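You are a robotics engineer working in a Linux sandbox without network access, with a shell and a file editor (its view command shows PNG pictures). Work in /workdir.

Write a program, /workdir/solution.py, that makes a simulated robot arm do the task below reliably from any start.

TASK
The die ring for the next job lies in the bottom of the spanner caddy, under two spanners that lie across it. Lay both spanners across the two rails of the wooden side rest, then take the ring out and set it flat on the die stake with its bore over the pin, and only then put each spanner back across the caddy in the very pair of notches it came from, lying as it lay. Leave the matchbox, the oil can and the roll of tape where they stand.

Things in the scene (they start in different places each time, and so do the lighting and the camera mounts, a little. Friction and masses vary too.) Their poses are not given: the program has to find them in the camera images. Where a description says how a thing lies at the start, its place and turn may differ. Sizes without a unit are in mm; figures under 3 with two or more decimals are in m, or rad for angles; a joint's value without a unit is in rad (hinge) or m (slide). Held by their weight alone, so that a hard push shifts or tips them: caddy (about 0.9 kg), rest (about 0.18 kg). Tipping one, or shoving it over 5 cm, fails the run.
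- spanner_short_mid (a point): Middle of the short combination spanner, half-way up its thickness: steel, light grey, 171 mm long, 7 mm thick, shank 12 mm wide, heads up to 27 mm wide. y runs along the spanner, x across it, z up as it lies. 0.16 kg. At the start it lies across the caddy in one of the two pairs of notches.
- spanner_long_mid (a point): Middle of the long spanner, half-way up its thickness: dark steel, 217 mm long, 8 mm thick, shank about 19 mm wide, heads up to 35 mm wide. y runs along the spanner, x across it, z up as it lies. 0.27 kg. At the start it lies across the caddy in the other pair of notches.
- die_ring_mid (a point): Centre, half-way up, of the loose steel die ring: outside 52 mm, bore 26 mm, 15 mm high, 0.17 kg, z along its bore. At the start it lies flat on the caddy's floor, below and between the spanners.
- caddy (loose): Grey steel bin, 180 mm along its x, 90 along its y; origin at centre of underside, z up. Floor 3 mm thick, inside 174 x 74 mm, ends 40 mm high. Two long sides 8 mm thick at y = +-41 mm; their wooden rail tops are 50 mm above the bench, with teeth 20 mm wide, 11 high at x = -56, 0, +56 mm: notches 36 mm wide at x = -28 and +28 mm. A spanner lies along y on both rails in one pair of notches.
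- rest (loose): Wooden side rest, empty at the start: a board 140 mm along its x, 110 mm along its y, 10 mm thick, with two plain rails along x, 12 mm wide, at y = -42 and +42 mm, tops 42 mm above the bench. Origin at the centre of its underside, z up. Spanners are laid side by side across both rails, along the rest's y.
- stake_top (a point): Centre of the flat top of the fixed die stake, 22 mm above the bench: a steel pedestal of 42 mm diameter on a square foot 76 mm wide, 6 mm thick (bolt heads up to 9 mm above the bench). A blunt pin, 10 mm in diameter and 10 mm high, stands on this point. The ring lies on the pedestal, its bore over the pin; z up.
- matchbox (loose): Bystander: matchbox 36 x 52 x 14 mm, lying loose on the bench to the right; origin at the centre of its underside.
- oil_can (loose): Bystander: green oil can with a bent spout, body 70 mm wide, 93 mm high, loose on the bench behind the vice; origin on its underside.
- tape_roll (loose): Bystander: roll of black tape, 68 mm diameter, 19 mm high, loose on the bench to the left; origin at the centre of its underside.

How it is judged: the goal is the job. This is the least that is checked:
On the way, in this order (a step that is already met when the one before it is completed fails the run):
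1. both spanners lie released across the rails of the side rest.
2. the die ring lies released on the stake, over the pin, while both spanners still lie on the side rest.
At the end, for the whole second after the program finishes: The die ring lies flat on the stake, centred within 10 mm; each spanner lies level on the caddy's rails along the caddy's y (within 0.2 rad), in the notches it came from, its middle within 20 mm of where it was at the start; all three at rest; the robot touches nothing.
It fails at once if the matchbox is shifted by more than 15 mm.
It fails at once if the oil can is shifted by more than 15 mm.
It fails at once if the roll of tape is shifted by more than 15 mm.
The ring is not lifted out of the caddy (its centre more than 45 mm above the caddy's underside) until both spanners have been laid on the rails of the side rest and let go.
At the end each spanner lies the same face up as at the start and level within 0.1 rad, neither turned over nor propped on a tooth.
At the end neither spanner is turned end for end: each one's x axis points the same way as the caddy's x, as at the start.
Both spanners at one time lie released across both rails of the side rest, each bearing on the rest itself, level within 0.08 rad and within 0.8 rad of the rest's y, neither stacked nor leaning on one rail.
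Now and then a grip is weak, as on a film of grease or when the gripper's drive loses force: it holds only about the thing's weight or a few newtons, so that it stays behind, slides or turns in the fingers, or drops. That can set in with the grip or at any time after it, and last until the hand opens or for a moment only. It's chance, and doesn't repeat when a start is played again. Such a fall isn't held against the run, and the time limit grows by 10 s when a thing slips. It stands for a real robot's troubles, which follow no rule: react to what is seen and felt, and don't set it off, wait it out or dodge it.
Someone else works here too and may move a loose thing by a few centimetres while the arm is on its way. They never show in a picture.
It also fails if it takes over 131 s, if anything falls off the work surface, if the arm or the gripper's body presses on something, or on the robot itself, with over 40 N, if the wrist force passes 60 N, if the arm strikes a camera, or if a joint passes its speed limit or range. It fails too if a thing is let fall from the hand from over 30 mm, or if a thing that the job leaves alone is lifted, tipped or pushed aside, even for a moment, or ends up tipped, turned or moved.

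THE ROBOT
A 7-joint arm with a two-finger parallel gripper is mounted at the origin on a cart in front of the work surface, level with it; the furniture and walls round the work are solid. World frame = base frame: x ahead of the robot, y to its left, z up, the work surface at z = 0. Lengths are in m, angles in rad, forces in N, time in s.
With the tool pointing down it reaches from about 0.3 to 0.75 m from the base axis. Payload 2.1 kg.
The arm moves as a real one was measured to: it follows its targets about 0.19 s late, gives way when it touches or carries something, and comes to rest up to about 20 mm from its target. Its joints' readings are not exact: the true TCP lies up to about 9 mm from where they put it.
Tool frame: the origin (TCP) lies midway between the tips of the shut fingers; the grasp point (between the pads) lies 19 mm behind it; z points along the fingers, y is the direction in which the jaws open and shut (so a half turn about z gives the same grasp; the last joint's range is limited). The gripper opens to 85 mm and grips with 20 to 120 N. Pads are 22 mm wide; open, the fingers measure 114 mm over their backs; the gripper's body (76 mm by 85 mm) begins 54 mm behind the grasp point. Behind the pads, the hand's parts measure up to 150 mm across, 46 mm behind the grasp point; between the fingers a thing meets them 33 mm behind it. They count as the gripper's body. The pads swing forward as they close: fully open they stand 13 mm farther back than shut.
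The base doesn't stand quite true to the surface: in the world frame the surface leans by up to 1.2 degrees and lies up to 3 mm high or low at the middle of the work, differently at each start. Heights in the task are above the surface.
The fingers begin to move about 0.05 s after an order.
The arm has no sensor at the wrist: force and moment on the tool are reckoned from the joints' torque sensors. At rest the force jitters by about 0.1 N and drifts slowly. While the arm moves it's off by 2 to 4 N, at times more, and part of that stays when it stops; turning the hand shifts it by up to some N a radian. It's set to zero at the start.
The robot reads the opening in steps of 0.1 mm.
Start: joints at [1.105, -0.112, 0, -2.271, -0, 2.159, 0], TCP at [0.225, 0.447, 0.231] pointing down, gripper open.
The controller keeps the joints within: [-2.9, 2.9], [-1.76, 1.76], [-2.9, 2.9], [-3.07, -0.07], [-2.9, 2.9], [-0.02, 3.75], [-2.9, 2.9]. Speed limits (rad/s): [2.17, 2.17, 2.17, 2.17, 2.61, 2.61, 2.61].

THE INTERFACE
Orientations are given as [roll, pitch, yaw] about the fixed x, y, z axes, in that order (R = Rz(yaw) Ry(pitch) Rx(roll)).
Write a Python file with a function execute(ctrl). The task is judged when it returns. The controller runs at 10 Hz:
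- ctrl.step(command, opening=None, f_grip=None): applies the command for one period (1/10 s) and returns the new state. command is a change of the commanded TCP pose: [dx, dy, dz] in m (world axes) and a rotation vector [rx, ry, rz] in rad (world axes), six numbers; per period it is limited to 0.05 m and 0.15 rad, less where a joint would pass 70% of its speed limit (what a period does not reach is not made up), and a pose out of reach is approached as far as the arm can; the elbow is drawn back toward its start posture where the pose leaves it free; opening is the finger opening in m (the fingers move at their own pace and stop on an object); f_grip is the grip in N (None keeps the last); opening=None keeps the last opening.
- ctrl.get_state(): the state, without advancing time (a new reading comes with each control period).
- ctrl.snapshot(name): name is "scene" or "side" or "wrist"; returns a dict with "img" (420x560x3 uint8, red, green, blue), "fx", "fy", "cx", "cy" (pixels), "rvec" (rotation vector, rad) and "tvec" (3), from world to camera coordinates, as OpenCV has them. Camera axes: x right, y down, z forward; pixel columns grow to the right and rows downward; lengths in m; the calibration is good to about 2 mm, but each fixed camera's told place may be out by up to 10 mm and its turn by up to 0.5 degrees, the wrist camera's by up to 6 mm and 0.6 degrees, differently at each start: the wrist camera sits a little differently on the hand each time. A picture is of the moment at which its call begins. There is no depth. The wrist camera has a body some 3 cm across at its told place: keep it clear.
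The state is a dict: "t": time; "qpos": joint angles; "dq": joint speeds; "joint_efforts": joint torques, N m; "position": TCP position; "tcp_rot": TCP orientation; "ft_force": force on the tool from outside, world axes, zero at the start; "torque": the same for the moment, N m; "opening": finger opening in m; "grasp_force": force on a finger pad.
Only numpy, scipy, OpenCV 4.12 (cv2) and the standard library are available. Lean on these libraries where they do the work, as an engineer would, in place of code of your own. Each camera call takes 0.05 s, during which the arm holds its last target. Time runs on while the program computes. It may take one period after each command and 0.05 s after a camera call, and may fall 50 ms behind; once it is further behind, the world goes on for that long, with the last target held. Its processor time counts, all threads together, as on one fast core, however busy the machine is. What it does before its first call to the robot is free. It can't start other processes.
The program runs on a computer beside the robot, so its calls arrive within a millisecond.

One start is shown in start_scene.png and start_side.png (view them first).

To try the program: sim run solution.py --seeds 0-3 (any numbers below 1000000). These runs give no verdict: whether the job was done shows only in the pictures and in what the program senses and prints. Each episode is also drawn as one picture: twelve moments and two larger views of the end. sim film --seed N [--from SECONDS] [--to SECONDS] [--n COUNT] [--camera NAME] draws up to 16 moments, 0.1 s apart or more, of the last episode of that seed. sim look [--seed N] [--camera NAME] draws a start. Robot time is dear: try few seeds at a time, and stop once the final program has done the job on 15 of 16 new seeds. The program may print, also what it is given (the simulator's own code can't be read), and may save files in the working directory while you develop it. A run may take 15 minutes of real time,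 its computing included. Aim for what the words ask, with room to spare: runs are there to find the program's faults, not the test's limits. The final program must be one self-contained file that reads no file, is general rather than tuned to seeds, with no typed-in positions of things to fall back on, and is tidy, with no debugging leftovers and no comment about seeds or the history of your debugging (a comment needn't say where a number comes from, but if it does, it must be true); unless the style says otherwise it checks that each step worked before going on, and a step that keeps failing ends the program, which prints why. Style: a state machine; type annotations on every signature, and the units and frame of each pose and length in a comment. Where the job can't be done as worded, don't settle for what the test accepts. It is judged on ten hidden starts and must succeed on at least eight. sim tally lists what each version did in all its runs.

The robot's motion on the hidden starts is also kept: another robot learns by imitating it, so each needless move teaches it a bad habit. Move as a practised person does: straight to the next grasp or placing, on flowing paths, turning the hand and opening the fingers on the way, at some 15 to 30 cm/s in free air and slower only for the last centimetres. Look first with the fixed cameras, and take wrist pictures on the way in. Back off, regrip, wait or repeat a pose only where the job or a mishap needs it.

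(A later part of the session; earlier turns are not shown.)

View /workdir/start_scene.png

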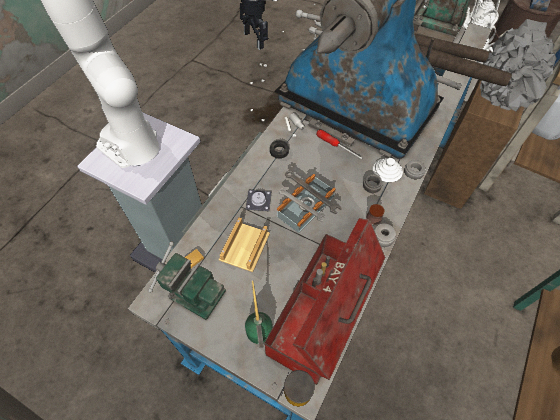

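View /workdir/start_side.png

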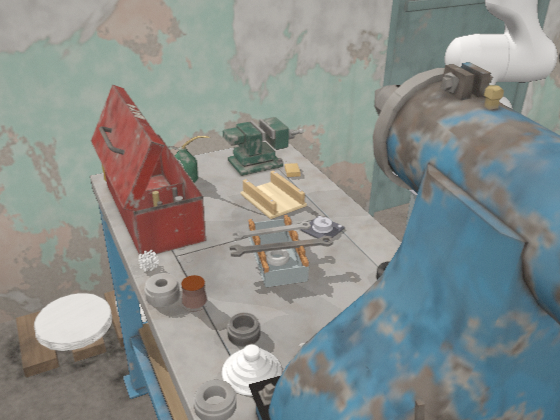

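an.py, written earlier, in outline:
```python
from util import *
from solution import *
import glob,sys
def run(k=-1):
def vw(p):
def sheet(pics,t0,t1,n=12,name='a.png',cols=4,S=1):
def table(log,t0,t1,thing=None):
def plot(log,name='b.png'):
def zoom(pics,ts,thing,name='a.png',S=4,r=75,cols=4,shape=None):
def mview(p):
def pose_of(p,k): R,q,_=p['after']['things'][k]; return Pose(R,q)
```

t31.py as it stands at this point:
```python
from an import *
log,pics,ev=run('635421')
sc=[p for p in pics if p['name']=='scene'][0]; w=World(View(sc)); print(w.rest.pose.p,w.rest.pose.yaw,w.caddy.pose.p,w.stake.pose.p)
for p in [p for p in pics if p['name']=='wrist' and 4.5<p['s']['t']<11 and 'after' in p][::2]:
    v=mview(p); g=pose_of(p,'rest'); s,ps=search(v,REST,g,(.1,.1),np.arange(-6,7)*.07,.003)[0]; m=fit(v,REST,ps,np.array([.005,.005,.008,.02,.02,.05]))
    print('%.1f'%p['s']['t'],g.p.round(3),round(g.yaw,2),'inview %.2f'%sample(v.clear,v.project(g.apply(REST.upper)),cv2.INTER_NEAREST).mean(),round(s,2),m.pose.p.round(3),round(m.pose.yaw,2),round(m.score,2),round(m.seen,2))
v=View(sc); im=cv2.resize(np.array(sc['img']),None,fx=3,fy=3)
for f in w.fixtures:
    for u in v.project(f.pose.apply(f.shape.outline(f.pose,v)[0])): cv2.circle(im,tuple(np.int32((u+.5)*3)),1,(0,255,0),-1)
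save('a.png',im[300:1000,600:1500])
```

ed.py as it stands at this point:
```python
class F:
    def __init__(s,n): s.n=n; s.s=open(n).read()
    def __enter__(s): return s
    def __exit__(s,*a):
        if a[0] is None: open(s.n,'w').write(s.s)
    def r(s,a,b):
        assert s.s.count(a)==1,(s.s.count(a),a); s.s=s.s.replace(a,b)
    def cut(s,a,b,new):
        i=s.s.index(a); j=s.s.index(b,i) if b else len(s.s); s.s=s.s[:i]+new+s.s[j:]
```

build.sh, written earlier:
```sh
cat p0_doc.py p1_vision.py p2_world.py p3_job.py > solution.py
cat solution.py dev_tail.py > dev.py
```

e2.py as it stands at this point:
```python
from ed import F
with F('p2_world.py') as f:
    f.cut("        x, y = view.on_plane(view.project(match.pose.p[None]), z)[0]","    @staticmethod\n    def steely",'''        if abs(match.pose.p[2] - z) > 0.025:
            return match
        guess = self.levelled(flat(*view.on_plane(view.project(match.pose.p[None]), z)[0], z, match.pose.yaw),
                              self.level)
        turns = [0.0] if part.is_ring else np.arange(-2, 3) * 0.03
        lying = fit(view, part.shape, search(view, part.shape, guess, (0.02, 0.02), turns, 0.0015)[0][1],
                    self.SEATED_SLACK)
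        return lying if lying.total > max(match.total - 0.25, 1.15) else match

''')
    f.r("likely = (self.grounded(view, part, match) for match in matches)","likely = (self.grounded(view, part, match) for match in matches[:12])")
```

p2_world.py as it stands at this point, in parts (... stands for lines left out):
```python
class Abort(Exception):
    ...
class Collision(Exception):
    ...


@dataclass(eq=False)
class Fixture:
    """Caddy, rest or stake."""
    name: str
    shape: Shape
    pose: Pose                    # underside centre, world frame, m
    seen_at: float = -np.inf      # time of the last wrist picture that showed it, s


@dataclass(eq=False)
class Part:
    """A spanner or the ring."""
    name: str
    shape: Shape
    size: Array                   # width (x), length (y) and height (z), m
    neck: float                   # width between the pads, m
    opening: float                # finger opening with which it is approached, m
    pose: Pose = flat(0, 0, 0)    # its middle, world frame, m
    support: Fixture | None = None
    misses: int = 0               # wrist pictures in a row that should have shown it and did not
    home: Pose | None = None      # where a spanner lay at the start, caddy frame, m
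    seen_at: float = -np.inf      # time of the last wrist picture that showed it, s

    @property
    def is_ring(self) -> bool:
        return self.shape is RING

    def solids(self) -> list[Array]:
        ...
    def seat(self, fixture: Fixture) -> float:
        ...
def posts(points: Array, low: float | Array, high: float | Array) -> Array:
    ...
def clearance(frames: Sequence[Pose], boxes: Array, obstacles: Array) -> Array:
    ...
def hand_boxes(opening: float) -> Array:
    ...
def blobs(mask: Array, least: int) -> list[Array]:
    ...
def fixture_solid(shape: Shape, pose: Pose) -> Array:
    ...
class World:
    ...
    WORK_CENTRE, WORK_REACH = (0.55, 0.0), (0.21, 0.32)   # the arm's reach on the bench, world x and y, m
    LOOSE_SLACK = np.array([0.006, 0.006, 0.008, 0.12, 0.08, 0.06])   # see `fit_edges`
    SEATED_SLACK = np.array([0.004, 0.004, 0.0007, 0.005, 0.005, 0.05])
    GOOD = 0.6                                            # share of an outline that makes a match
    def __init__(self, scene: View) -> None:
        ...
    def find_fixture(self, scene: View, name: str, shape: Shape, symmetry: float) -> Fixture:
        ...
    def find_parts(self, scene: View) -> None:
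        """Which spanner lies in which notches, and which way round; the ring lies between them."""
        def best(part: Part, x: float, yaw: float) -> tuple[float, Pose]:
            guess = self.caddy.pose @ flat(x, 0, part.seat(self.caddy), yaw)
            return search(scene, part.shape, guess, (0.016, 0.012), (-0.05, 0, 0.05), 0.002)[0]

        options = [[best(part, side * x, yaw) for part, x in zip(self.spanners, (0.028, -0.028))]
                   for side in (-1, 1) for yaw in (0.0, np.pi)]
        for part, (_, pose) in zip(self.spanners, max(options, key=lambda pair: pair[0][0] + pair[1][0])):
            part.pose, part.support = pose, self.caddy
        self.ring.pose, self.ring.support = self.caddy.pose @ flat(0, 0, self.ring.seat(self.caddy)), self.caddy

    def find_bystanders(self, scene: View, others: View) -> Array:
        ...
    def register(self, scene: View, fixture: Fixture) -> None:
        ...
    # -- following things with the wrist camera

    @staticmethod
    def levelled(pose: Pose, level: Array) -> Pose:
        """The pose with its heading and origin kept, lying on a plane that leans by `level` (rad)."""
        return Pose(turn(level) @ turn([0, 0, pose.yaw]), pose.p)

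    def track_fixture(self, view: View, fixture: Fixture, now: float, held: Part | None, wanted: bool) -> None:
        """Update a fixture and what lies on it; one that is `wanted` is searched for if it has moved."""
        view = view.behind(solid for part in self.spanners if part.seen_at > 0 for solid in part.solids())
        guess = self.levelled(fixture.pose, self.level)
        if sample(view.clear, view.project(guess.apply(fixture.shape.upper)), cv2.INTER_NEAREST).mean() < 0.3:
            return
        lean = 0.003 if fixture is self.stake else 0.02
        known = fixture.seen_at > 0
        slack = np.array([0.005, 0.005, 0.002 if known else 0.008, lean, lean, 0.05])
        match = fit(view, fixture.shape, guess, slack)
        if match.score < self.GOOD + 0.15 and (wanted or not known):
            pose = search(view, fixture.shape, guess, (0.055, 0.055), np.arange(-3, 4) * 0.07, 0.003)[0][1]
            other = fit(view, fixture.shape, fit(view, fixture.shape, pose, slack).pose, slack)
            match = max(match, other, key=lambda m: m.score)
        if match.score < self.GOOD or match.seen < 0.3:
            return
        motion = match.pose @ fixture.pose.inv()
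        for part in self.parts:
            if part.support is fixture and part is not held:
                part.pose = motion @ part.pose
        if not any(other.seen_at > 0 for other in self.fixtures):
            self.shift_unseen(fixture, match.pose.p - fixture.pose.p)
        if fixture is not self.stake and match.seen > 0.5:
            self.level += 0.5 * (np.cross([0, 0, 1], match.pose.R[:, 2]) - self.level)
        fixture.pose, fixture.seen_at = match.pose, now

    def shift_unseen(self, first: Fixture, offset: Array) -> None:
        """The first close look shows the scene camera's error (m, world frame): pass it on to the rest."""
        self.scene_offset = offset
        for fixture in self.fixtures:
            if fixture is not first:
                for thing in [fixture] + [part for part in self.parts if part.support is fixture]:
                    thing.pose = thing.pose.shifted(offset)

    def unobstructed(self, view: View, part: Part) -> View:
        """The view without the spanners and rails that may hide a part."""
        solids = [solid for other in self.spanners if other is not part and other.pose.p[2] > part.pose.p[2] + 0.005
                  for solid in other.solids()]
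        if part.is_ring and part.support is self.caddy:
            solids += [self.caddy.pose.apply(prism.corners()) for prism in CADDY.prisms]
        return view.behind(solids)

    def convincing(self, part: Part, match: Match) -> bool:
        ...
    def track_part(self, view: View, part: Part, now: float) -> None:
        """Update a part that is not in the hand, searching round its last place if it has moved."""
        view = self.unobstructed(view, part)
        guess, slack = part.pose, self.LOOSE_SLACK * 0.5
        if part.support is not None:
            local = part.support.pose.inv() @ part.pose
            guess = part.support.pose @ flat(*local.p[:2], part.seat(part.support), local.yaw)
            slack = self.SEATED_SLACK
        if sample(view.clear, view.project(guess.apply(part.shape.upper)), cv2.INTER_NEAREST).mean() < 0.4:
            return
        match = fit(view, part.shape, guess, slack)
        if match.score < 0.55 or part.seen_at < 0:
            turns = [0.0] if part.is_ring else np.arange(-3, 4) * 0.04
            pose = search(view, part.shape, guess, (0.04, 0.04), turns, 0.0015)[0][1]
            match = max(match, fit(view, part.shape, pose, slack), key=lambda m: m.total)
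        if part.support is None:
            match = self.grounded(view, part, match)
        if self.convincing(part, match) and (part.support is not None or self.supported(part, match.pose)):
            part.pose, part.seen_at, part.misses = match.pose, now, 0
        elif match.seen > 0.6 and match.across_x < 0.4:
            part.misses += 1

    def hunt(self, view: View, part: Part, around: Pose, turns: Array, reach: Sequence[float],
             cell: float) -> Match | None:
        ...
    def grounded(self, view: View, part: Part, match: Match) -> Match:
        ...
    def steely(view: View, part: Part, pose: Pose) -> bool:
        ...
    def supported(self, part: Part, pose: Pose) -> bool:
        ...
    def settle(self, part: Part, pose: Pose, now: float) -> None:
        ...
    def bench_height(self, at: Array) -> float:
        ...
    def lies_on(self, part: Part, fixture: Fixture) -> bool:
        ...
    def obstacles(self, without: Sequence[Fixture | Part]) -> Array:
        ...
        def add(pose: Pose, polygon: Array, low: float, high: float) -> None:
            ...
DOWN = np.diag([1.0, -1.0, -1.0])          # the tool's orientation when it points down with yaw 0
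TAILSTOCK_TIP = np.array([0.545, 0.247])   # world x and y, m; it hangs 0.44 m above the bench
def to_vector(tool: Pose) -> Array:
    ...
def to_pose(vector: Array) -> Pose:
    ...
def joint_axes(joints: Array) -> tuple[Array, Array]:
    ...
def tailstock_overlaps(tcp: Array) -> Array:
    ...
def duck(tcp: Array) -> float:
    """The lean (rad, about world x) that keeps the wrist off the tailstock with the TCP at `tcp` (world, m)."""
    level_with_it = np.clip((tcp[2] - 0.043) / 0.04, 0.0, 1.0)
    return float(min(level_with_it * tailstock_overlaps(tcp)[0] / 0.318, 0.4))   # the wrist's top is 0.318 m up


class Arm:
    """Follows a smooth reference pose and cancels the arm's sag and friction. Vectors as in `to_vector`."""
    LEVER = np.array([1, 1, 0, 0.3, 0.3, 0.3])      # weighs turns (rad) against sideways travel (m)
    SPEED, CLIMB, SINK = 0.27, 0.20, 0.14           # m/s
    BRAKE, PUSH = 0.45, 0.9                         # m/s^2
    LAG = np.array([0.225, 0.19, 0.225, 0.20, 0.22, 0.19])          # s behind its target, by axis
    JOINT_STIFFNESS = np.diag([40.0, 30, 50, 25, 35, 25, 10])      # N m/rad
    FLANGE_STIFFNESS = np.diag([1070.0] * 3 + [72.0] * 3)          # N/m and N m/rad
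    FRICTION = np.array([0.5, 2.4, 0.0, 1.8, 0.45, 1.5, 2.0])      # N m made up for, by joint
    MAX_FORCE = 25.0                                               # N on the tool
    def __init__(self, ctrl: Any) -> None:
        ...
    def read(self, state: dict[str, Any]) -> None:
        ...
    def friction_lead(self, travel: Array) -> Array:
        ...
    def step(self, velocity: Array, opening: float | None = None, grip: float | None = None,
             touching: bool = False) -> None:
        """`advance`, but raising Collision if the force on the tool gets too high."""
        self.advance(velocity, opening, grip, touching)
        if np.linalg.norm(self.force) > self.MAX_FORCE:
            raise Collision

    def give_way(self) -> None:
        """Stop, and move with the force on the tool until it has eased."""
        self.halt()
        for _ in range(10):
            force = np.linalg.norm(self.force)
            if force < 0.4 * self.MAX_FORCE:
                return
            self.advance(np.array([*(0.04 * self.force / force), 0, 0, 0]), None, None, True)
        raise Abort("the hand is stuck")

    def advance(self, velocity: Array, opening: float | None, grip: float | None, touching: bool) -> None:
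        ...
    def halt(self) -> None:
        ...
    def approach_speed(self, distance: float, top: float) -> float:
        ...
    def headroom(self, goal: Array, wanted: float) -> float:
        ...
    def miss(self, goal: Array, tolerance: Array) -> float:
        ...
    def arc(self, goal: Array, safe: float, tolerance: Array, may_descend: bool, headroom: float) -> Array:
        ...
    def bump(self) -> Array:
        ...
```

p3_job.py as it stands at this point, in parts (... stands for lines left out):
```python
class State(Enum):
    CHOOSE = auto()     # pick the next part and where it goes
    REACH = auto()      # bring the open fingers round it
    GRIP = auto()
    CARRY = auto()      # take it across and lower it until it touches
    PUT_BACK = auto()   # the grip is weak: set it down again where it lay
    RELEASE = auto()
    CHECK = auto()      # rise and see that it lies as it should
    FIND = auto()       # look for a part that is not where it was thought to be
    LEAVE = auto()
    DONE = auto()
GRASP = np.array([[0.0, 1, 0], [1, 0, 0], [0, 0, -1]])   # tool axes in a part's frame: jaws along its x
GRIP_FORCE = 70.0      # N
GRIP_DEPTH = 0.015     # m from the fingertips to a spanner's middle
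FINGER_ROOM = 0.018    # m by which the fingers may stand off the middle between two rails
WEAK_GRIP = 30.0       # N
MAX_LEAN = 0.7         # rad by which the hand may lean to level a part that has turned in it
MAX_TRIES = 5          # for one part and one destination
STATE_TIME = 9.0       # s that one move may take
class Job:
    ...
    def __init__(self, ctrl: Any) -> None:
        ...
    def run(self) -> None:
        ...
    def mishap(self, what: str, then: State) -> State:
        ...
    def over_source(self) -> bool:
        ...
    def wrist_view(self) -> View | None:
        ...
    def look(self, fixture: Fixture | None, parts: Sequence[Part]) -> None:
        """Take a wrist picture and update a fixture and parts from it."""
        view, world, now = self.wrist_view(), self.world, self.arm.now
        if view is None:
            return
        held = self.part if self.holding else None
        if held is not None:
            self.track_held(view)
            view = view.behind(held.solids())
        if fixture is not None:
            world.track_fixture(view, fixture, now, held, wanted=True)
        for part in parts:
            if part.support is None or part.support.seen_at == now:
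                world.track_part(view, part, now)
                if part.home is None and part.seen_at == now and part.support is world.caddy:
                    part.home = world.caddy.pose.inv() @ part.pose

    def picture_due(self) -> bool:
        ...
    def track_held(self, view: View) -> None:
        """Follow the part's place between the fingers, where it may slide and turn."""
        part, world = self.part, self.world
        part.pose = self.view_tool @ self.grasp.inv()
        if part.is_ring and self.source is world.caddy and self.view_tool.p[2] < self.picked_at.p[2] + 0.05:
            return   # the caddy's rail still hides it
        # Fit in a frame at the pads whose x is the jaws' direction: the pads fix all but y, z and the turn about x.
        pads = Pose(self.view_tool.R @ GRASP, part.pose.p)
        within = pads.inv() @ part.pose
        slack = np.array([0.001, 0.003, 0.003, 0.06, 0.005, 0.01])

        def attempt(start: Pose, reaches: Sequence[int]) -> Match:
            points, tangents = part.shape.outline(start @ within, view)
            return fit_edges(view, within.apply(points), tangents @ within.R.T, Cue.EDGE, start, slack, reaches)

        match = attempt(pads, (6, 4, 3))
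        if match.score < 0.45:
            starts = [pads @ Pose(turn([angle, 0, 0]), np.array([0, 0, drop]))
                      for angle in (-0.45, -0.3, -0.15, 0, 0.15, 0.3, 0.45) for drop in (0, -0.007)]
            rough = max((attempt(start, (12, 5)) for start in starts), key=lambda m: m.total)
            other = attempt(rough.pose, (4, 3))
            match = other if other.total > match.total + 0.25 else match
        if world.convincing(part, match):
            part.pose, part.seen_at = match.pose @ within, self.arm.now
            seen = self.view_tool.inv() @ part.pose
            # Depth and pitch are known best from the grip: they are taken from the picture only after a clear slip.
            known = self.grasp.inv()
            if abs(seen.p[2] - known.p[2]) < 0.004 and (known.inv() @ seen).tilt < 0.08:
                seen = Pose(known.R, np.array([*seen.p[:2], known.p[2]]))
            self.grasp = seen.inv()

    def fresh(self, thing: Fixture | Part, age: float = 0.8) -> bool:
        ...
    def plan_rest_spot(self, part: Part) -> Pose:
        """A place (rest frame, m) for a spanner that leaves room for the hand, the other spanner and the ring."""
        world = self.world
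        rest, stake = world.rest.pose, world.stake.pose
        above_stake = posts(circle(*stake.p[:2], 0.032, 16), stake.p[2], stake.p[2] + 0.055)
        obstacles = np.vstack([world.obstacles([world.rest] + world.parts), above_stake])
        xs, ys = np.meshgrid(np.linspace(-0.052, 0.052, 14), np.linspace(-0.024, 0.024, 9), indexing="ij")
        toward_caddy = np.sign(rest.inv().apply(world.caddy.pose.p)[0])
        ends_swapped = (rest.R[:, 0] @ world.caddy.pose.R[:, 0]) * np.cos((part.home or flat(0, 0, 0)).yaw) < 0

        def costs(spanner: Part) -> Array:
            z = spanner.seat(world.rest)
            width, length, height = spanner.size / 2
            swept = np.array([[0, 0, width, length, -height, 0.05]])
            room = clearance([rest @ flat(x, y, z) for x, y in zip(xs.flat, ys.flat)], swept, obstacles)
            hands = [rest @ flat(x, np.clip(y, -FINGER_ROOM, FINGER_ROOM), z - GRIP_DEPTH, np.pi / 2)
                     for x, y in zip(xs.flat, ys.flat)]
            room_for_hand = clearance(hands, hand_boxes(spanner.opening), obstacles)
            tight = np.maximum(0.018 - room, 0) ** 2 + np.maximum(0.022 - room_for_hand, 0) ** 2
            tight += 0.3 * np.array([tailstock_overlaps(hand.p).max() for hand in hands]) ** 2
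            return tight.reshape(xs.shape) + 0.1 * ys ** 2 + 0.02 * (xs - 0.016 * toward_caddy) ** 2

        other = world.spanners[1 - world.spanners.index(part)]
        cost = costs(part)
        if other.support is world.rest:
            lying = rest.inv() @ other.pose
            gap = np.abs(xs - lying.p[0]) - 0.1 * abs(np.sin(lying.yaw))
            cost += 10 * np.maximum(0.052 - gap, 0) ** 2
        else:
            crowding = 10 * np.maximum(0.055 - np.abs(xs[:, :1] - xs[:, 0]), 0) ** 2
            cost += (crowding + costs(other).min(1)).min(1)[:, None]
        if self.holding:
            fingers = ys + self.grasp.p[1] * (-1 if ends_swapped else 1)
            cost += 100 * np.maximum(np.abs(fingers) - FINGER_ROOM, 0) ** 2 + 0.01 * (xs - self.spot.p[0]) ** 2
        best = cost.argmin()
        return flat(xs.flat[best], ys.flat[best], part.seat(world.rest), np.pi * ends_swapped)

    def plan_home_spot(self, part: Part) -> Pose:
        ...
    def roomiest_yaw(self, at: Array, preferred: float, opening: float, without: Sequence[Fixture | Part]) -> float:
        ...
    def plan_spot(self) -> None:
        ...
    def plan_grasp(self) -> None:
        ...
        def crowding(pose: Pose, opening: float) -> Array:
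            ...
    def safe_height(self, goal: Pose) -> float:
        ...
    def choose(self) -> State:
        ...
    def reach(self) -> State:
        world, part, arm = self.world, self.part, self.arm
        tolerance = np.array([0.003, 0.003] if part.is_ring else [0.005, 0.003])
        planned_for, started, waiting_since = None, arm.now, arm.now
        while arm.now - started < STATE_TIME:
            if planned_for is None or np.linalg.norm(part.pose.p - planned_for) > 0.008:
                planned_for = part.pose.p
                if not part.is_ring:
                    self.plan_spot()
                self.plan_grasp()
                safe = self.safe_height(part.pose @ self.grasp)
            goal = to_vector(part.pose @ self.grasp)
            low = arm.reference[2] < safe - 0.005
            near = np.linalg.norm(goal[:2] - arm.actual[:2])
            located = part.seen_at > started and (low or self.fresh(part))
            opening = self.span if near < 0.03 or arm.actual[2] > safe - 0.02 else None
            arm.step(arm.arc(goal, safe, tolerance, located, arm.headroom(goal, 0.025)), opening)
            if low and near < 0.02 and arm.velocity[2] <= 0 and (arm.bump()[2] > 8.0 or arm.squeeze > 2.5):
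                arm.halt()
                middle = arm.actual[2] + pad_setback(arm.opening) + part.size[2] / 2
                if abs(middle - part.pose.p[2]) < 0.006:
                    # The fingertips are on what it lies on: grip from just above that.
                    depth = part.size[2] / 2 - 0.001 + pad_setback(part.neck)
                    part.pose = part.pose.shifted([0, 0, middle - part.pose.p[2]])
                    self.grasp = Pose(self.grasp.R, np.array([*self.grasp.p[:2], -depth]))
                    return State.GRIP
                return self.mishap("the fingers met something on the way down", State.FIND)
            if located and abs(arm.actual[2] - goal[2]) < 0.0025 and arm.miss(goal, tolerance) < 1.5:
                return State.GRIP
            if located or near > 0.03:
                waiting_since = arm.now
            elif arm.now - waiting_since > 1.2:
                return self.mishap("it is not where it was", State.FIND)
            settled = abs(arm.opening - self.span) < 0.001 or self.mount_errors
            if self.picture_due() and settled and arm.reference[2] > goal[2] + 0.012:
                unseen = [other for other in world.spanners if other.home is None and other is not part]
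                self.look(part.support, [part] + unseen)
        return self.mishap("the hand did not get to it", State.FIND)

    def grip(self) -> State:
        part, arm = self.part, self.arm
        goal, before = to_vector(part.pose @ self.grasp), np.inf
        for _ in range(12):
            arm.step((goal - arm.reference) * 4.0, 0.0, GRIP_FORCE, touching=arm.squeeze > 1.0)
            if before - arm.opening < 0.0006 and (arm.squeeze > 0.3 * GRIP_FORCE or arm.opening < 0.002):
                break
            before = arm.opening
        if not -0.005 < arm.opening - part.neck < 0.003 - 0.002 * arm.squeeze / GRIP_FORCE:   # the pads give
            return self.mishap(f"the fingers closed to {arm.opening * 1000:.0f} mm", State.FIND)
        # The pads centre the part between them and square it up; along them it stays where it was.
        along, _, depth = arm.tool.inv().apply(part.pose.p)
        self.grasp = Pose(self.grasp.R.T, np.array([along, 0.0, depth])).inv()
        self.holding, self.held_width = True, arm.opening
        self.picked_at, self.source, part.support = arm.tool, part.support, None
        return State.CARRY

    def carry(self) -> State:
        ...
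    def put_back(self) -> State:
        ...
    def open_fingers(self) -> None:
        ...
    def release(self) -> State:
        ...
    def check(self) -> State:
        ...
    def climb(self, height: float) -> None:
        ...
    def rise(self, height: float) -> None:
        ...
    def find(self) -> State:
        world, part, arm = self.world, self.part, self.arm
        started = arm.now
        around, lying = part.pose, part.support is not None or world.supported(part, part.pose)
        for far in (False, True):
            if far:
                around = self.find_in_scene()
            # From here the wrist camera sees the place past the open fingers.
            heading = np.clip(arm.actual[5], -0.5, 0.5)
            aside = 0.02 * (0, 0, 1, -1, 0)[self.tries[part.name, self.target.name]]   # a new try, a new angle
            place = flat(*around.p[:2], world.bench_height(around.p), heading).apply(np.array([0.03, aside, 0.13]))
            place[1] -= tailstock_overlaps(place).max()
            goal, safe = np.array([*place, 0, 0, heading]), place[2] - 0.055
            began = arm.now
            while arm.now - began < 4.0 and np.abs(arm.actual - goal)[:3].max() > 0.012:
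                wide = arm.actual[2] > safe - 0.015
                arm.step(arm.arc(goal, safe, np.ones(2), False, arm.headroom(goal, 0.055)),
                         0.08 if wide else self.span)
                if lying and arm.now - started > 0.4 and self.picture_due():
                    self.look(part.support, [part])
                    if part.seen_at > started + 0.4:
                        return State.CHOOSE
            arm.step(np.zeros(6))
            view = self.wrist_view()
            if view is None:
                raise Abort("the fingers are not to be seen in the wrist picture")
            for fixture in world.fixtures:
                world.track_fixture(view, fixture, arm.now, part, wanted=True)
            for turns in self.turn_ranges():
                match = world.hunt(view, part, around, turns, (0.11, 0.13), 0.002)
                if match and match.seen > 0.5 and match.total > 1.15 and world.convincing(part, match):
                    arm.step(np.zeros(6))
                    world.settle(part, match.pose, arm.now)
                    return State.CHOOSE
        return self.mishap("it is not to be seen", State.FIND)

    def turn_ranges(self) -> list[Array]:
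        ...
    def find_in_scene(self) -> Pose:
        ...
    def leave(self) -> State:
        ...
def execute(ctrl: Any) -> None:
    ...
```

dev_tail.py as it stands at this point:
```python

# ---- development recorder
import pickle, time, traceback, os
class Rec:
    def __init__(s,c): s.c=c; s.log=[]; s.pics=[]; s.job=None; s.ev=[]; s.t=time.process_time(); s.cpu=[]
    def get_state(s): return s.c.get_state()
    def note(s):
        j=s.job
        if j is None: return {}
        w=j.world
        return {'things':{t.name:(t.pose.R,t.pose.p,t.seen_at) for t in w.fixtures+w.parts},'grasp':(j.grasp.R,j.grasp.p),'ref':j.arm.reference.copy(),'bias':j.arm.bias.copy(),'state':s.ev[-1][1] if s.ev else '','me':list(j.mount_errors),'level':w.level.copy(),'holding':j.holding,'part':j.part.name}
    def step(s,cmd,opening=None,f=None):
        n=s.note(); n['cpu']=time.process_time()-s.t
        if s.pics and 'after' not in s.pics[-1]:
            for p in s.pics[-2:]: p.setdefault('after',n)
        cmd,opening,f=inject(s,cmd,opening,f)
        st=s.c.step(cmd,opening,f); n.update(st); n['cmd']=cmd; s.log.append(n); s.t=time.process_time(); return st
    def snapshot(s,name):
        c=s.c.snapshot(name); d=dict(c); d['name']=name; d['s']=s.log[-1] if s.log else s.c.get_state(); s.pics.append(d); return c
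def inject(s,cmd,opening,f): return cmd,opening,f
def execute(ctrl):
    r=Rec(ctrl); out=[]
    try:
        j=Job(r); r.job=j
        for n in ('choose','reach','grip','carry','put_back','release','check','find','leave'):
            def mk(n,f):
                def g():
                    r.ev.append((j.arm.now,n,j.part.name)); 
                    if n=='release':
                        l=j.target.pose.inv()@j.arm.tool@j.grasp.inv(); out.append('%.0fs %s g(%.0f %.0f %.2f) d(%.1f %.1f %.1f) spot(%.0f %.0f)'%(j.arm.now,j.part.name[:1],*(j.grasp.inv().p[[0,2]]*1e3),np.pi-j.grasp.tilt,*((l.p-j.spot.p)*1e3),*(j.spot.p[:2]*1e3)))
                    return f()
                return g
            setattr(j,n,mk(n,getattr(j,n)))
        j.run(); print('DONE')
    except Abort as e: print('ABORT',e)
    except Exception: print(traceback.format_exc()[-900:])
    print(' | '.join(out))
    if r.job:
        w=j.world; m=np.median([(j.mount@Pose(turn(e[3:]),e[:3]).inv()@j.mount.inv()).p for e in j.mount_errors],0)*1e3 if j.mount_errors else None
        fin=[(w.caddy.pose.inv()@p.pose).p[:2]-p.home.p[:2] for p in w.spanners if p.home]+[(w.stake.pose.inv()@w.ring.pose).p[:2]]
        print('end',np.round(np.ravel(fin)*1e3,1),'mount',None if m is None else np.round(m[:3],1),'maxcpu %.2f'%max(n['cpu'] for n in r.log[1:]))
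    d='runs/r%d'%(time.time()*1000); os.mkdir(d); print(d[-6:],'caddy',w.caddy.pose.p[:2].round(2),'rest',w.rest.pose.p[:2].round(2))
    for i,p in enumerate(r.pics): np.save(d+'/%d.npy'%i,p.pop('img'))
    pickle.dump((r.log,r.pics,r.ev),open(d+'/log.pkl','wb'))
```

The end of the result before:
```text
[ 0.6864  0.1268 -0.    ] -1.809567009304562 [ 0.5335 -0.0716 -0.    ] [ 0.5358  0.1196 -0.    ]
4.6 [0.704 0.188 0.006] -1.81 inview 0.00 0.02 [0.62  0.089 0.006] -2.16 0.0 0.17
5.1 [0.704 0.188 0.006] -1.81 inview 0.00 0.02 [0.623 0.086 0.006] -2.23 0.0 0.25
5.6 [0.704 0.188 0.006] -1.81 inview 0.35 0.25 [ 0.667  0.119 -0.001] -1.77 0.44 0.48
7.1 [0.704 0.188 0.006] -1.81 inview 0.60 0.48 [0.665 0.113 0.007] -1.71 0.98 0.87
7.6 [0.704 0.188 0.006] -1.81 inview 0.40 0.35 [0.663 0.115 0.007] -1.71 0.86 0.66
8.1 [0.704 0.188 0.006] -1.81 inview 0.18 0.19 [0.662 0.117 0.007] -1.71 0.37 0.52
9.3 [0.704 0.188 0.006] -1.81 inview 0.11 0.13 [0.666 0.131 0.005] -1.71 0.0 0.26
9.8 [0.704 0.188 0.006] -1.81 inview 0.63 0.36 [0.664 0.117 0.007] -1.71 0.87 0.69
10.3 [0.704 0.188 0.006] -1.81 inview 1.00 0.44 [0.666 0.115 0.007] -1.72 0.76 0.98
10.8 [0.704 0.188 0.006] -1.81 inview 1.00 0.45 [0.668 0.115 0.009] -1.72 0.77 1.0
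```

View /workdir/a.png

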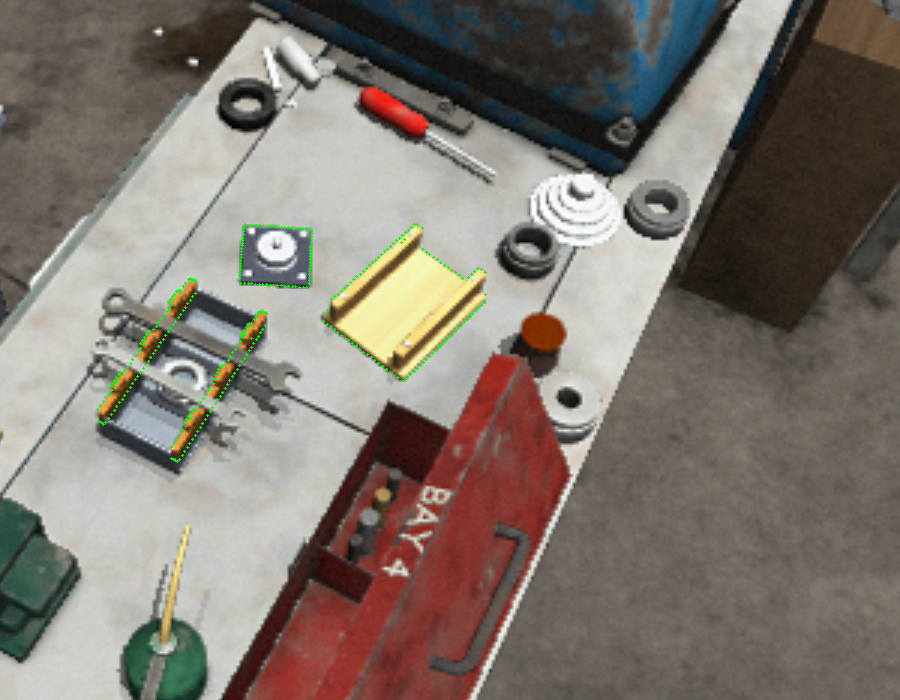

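```bash
cd /workdir && cat > t31.py <<'E'
from an import *
for d in sorted(glob.glob('runs/r*'))[-26:]:
    log,pics,ev=run(d[-6:]); p0=log[0]['things']['caddy'][1]; tg=[t for t,n,p in ev if n=='grip'][0]
    seq=[];last=-1
    for n in log:
        c=n['things']['caddy']
        if n['t']<tg and c[2]>last: last=c[2]; seq.append(c[1])
    print(d[-6:],'offset',((seq[-1]-p0)*1e3).round(),'dev',[int(np.linalg.norm(s-seq[-1])*1e3) for s in seq])
log,pics,ev=run('635421'); sheet(pics,.5,3.5,8)
for p in [p for p in pics if p['name']=='wrist' and .5<p['s']['t']<3 and 'after' in p]:
    v=mview(p); m=fit(v,CADDY,pose_of(p,'caddy'),np.array([.005,.005,.008,.02,.02,.05])); print('%.1f'%p['s']['t'],m.pose.p.round(3),np.round([m.across_x,m.across_y,m.seen],2))
E
python3 t31.py
```

View /workdir/a.png

```text
104256 offset [ 14. -14.   2.] dev [11, 7, 4, 1, 0]
560541 offset [10. -6.  6.] dev [5, 3, 1, 0]
577089 offset [17. -9.  5.] dev [4, 2, 0]
659500 offset [ 14. -14.   2.] dev [7, 4, 1, 0]
666768 offset [-3.  8.  2.] dev [12, 10, 6, 4, 2, 0]
679934 offset [  6. -15.   4.] dev [4, 2, 0]
758764 offset [ 5. -0.  5.] dev [9, 6, 3, 1, 0]
766470 offset [19.  6. -2.] dev [12, 7, 4, 3, 1, 0]
774248 offset [ 9. -4.  3.] dev [10, 7, 3, 0, 0]
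003722 offset [ 15. -15.   3.] dev [9, 5, 2, 0]
156878 offset [ 9. -3. -3.] dev [8, 3, 0]
377191 offset [  3. -12.   6.] dev [8, 5, 2, 0]
411173 offset [ 7. -6.  4.] dev [7, 1, 0]
491556 offset [ 2. -5.  5.] dev [7, 4, 1, 0]
567542 offset [ 8. -2.  6.] dev [9, 4, 1, 0]
610339 offset [ 9. -3. -3.] dev [8, 6, 3, 0]
054531 offset [ 9. -3. -2.] dev [61, 7, 5, 0]
107891 offset [  3. -12.   6.] dev [8, 5, 2, 0]
153109 offset [20. -6.  3.] dev [5, 3, 1, 0]
339085 offset [11. -9.  3.] dev [5, 3, 1, 0]
368042 offset [13. -5.  5.] dev [3, 1, 0]
382037 offset [ 18. -11.   2.] dev [11, 7, 3, 0, 0]
561420 offset [10.  0.  3.] dev [7, 4, 1, 0]
574980 offset [ 4. -8.  8.] dev [4, 1, 0]
635421 offset [11. -0.  4.] dev [62, 7, 5, 2, 0, 0]
669555 offset [14. -7. -0.] dev [8, 6, 4, 2, 0]
0.7 [ 0.533 -0.072 -0.   ] [0. 0. 0.]
0.9 [ 0.533 -0.072 -0.   ] [0. 0. 0.]
1.2 [ 0.533 -0.072 -0.   ] [0. 0. 0.]
1.4 [ 0.533 -0.072 -0.   ] [0. 0. 0.]
1.7 [ 0.533 -0.072 -0.   ] [0.   0.   0.09]
1.9 [ 0.534 -0.072  0.002] [0.   0.02 0.23]
2.2 [ 0.551 -0.01   0.006] [0.64 0.74 0.39]
2.4 [ 0.551 -0.068  0.007] [0.88 0.81 0.49]
2.7 [ 0.55  -0.07   0.005] [0.68 0.83 0.59]
2.9 [ 0.547 -0.072  0.004] [0.91 0.86 0.66]
```

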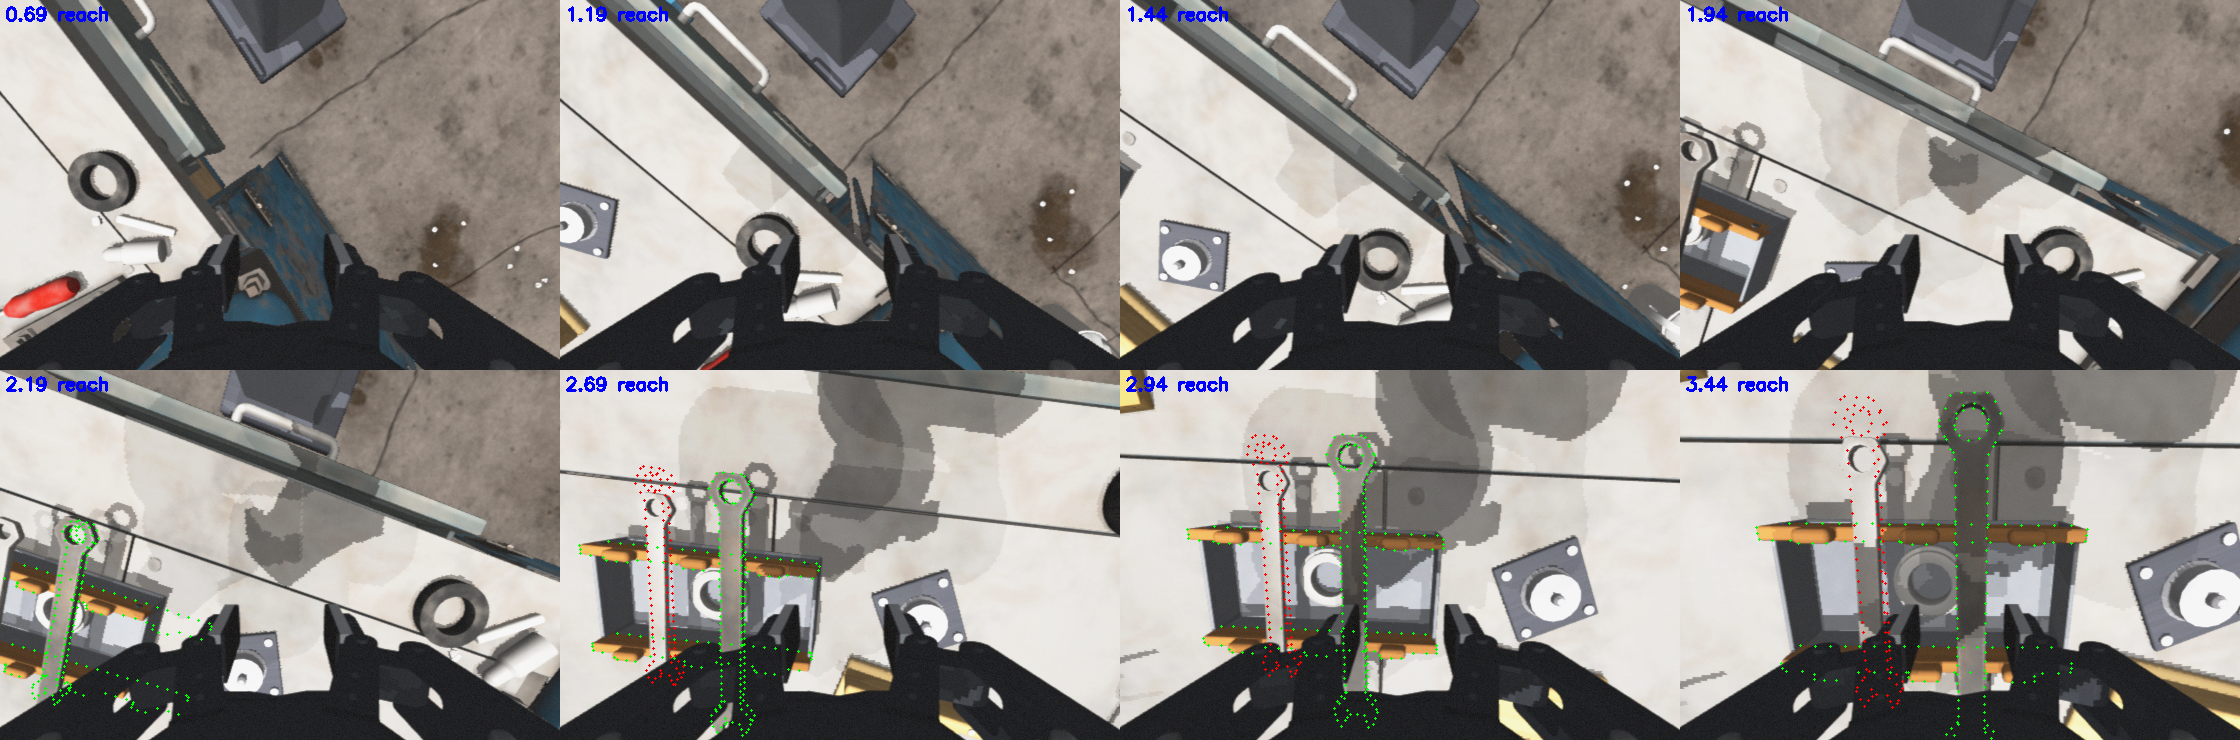

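```bash
cd /workdir && cat > e3.py <<'E'
from ed import F
with F('p2_world.py') as f:
    f.r('''    pose: Pose                    # underside centre, world frame, m
''','''    pose: Pose                    # underside centre, world frame, m
    misses: int = 0               # wrist pictures in a row that should have shown it and did not
''')
    f.r('''    home: Pose | None = None      # where a spanner lay at the start, caddy frame, m
''','''    home: Pose = flat(0, 0, 0)    # where it lay at the start, caddy frame, m
    handled: bool = False         # whether the fingers have been at it
''')
    f.r("            part.pose, part.support = pose, self.caddy\n","            part.pose, part.support, part.home = pose, self.caddy, self.caddy.pose.inv() @ pose\n")
    f.cut("    def track_fixture","    def unobstructed",'''    def track_fixture(self, view: View, fixture: Fixture, now: float, held: Part | None) -> None:
        """Update a fixture and what lies on it from a picture taken at `now` (s), searching if it has moved."""
        view = view.behind(solid for part in self.spanners if part.seen_at > 0 for solid in part.solids())
        guess = self.levelled(fixture.pose, self.level)
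        in_view = sample(view.clear, view.project(guess.apply(fixture.shape.upper)), cv2.INTER_NEAREST).mean()
        if in_view < 0.3:
            return
        lean = 0.003 if fixture is self.stake else 0.02
        slack = np.array([0.005, 0.005, 0.002 if fixture.seen_at > 0 else 0.008, lean, lean, 0.05])
        match = fit(view, fixture.shape, guess, slack)
        for reach in (0.03, 0.06 if fixture.misses < 3 else 0.11):
            if match.score > self.GOOD + 0.15:
                break
            pose = search(view, fixture.shape, guess, (reach, reach), np.arange(-3, 4) * 0.07, 0.003)[0][1]
            other = fit(view, fixture.shape, fit(view, fixture.shape, pose, slack).pose, slack)
            # Half a caddy also fits one tooth further along, so a long jump needs a clear sight.
            if np.linalg.norm(other.pose.p - guess.p) < 0.035 or (other.seen > 0.55 and other.score > 0.7):
                match = max(match, other, key=lambda m: m.score)
        if match.score < self.GOOD or match.seen < 0.3:
            fixture.misses += in_view > 0.5
            return
        motion = match.pose @ fixture.pose.inv()
        for part in self.parts:
            if part.support is fixture and part is not held:
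                part.pose = motion @ part.pose
        if all(other is fixture or other.seen_at < 0 for other in self.fixtures):
            self.shift_unseen(fixture, match.pose.p - fixture.pose.p)
        if fixture is not self.stake and match.seen > 0.5:
            self.level += 0.5 * (np.cross([0, 0, 1], match.pose.R[:, 2]) - self.level)
        fixture.pose, fixture.seen_at, fixture.misses = match.pose, now, 0

    def shift_unseen(self, first: Fixture, offset: Array) -> None:
        """Close looks at the first fixture show the scene camera's error: pass `offset` (m, world frame) on."""
        if np.linalg.norm(self.scene_offset + offset) > 0.035:
            return   # too much for that: someone has moved it
        self.scene_offset = self.scene_offset + offset
        for fixture in self.fixtures:
            if fixture is not first:
                for thing in [fixture] + [part for part in self.parts if part.support is fixture]:
                    thing.pose = thing.pose.shifted(offset)

''')
    f.r('''            part.pose, part.seen_at, part.misses = match.pose, now, 0
        elif''','''            part.pose, part.seen_at, part.misses = match.pose, now, 0
            if not part.handled:
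                part.home = self.caddy.pose.inv() @ part.pose
        elif''')
    f.r('''        """`advance`, but raising Collision if the force on the tool gets too high."""
        self.advance(velocity, opening, grip, touching)
        if np.linalg.norm(self.force) > self.MAX_FORCE:
''','''        """`advance`, but raising Collision if the force on the tool stays too high for two periods."""
        before = self.force
        self.advance(velocity, opening, grip, touching)
        if min(np.linalg.norm(before), np.linalg.norm(self.force)) > self.MAX_FORCE:
''')
    f.r("MAX_FORCE = 25.0 ","MAX_FORCE = 20.0 ")
    f.r("if force < 0.4 * self.MAX_FORCE:","if force < 0.5 * self.MAX_FORCE:")
with F('p3_job.py') as f:
    f.r("now, held, wanted=True)","now, held)")
    f.r("arm.now, part, wanted=True)","arm.now, part)")
    f.r('''                if part.home is None and part.seen_at == now and part.support is world.caddy:
                    part.home = world.caddy.pose.inv() @ part.pose
''','')
    f.r("np.cos((part.home or flat(0, 0, 0)).yaw)","np.cos(part.home.yaw)")
    f.r('''                unseen = [other for other in world.spanners if other.home is None and other is not part]
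''','''                unseen = [other for other in world.spanners if other.seen_at < 0 and other is not part]
''')
    f.r('''        goal, before = to_vector(part.pose @ self.grasp), np.inf
''','''        goal, before = to_vector(part.pose @ self.grasp), np.inf
        part.handled = True
''')
    f.r('''        # Fit in a frame at the pads''','''        heads = part.pose.apply(np.outer([-0.44, 0.44], [0, part.size[1], 0]))
        if not part.is_ring and not sample(view.clear, view.project(heads), cv2.INTER_NEAREST).any():
            return   # a bare shank does not show how it lies
        # Fit in a frame at the pads''')
E
python3 e3.py && sed -i "s/ for p in w.spanners if p.home\]/ for p in w.spanners]/" dev_tail.py && sh build.sh && cat > t31.py <<'E'
from an import *
log,pics,ev=run('669555'); sheet(pics,29.5,58,8)
E
python3 t31.py
```

View /workdir/a.png

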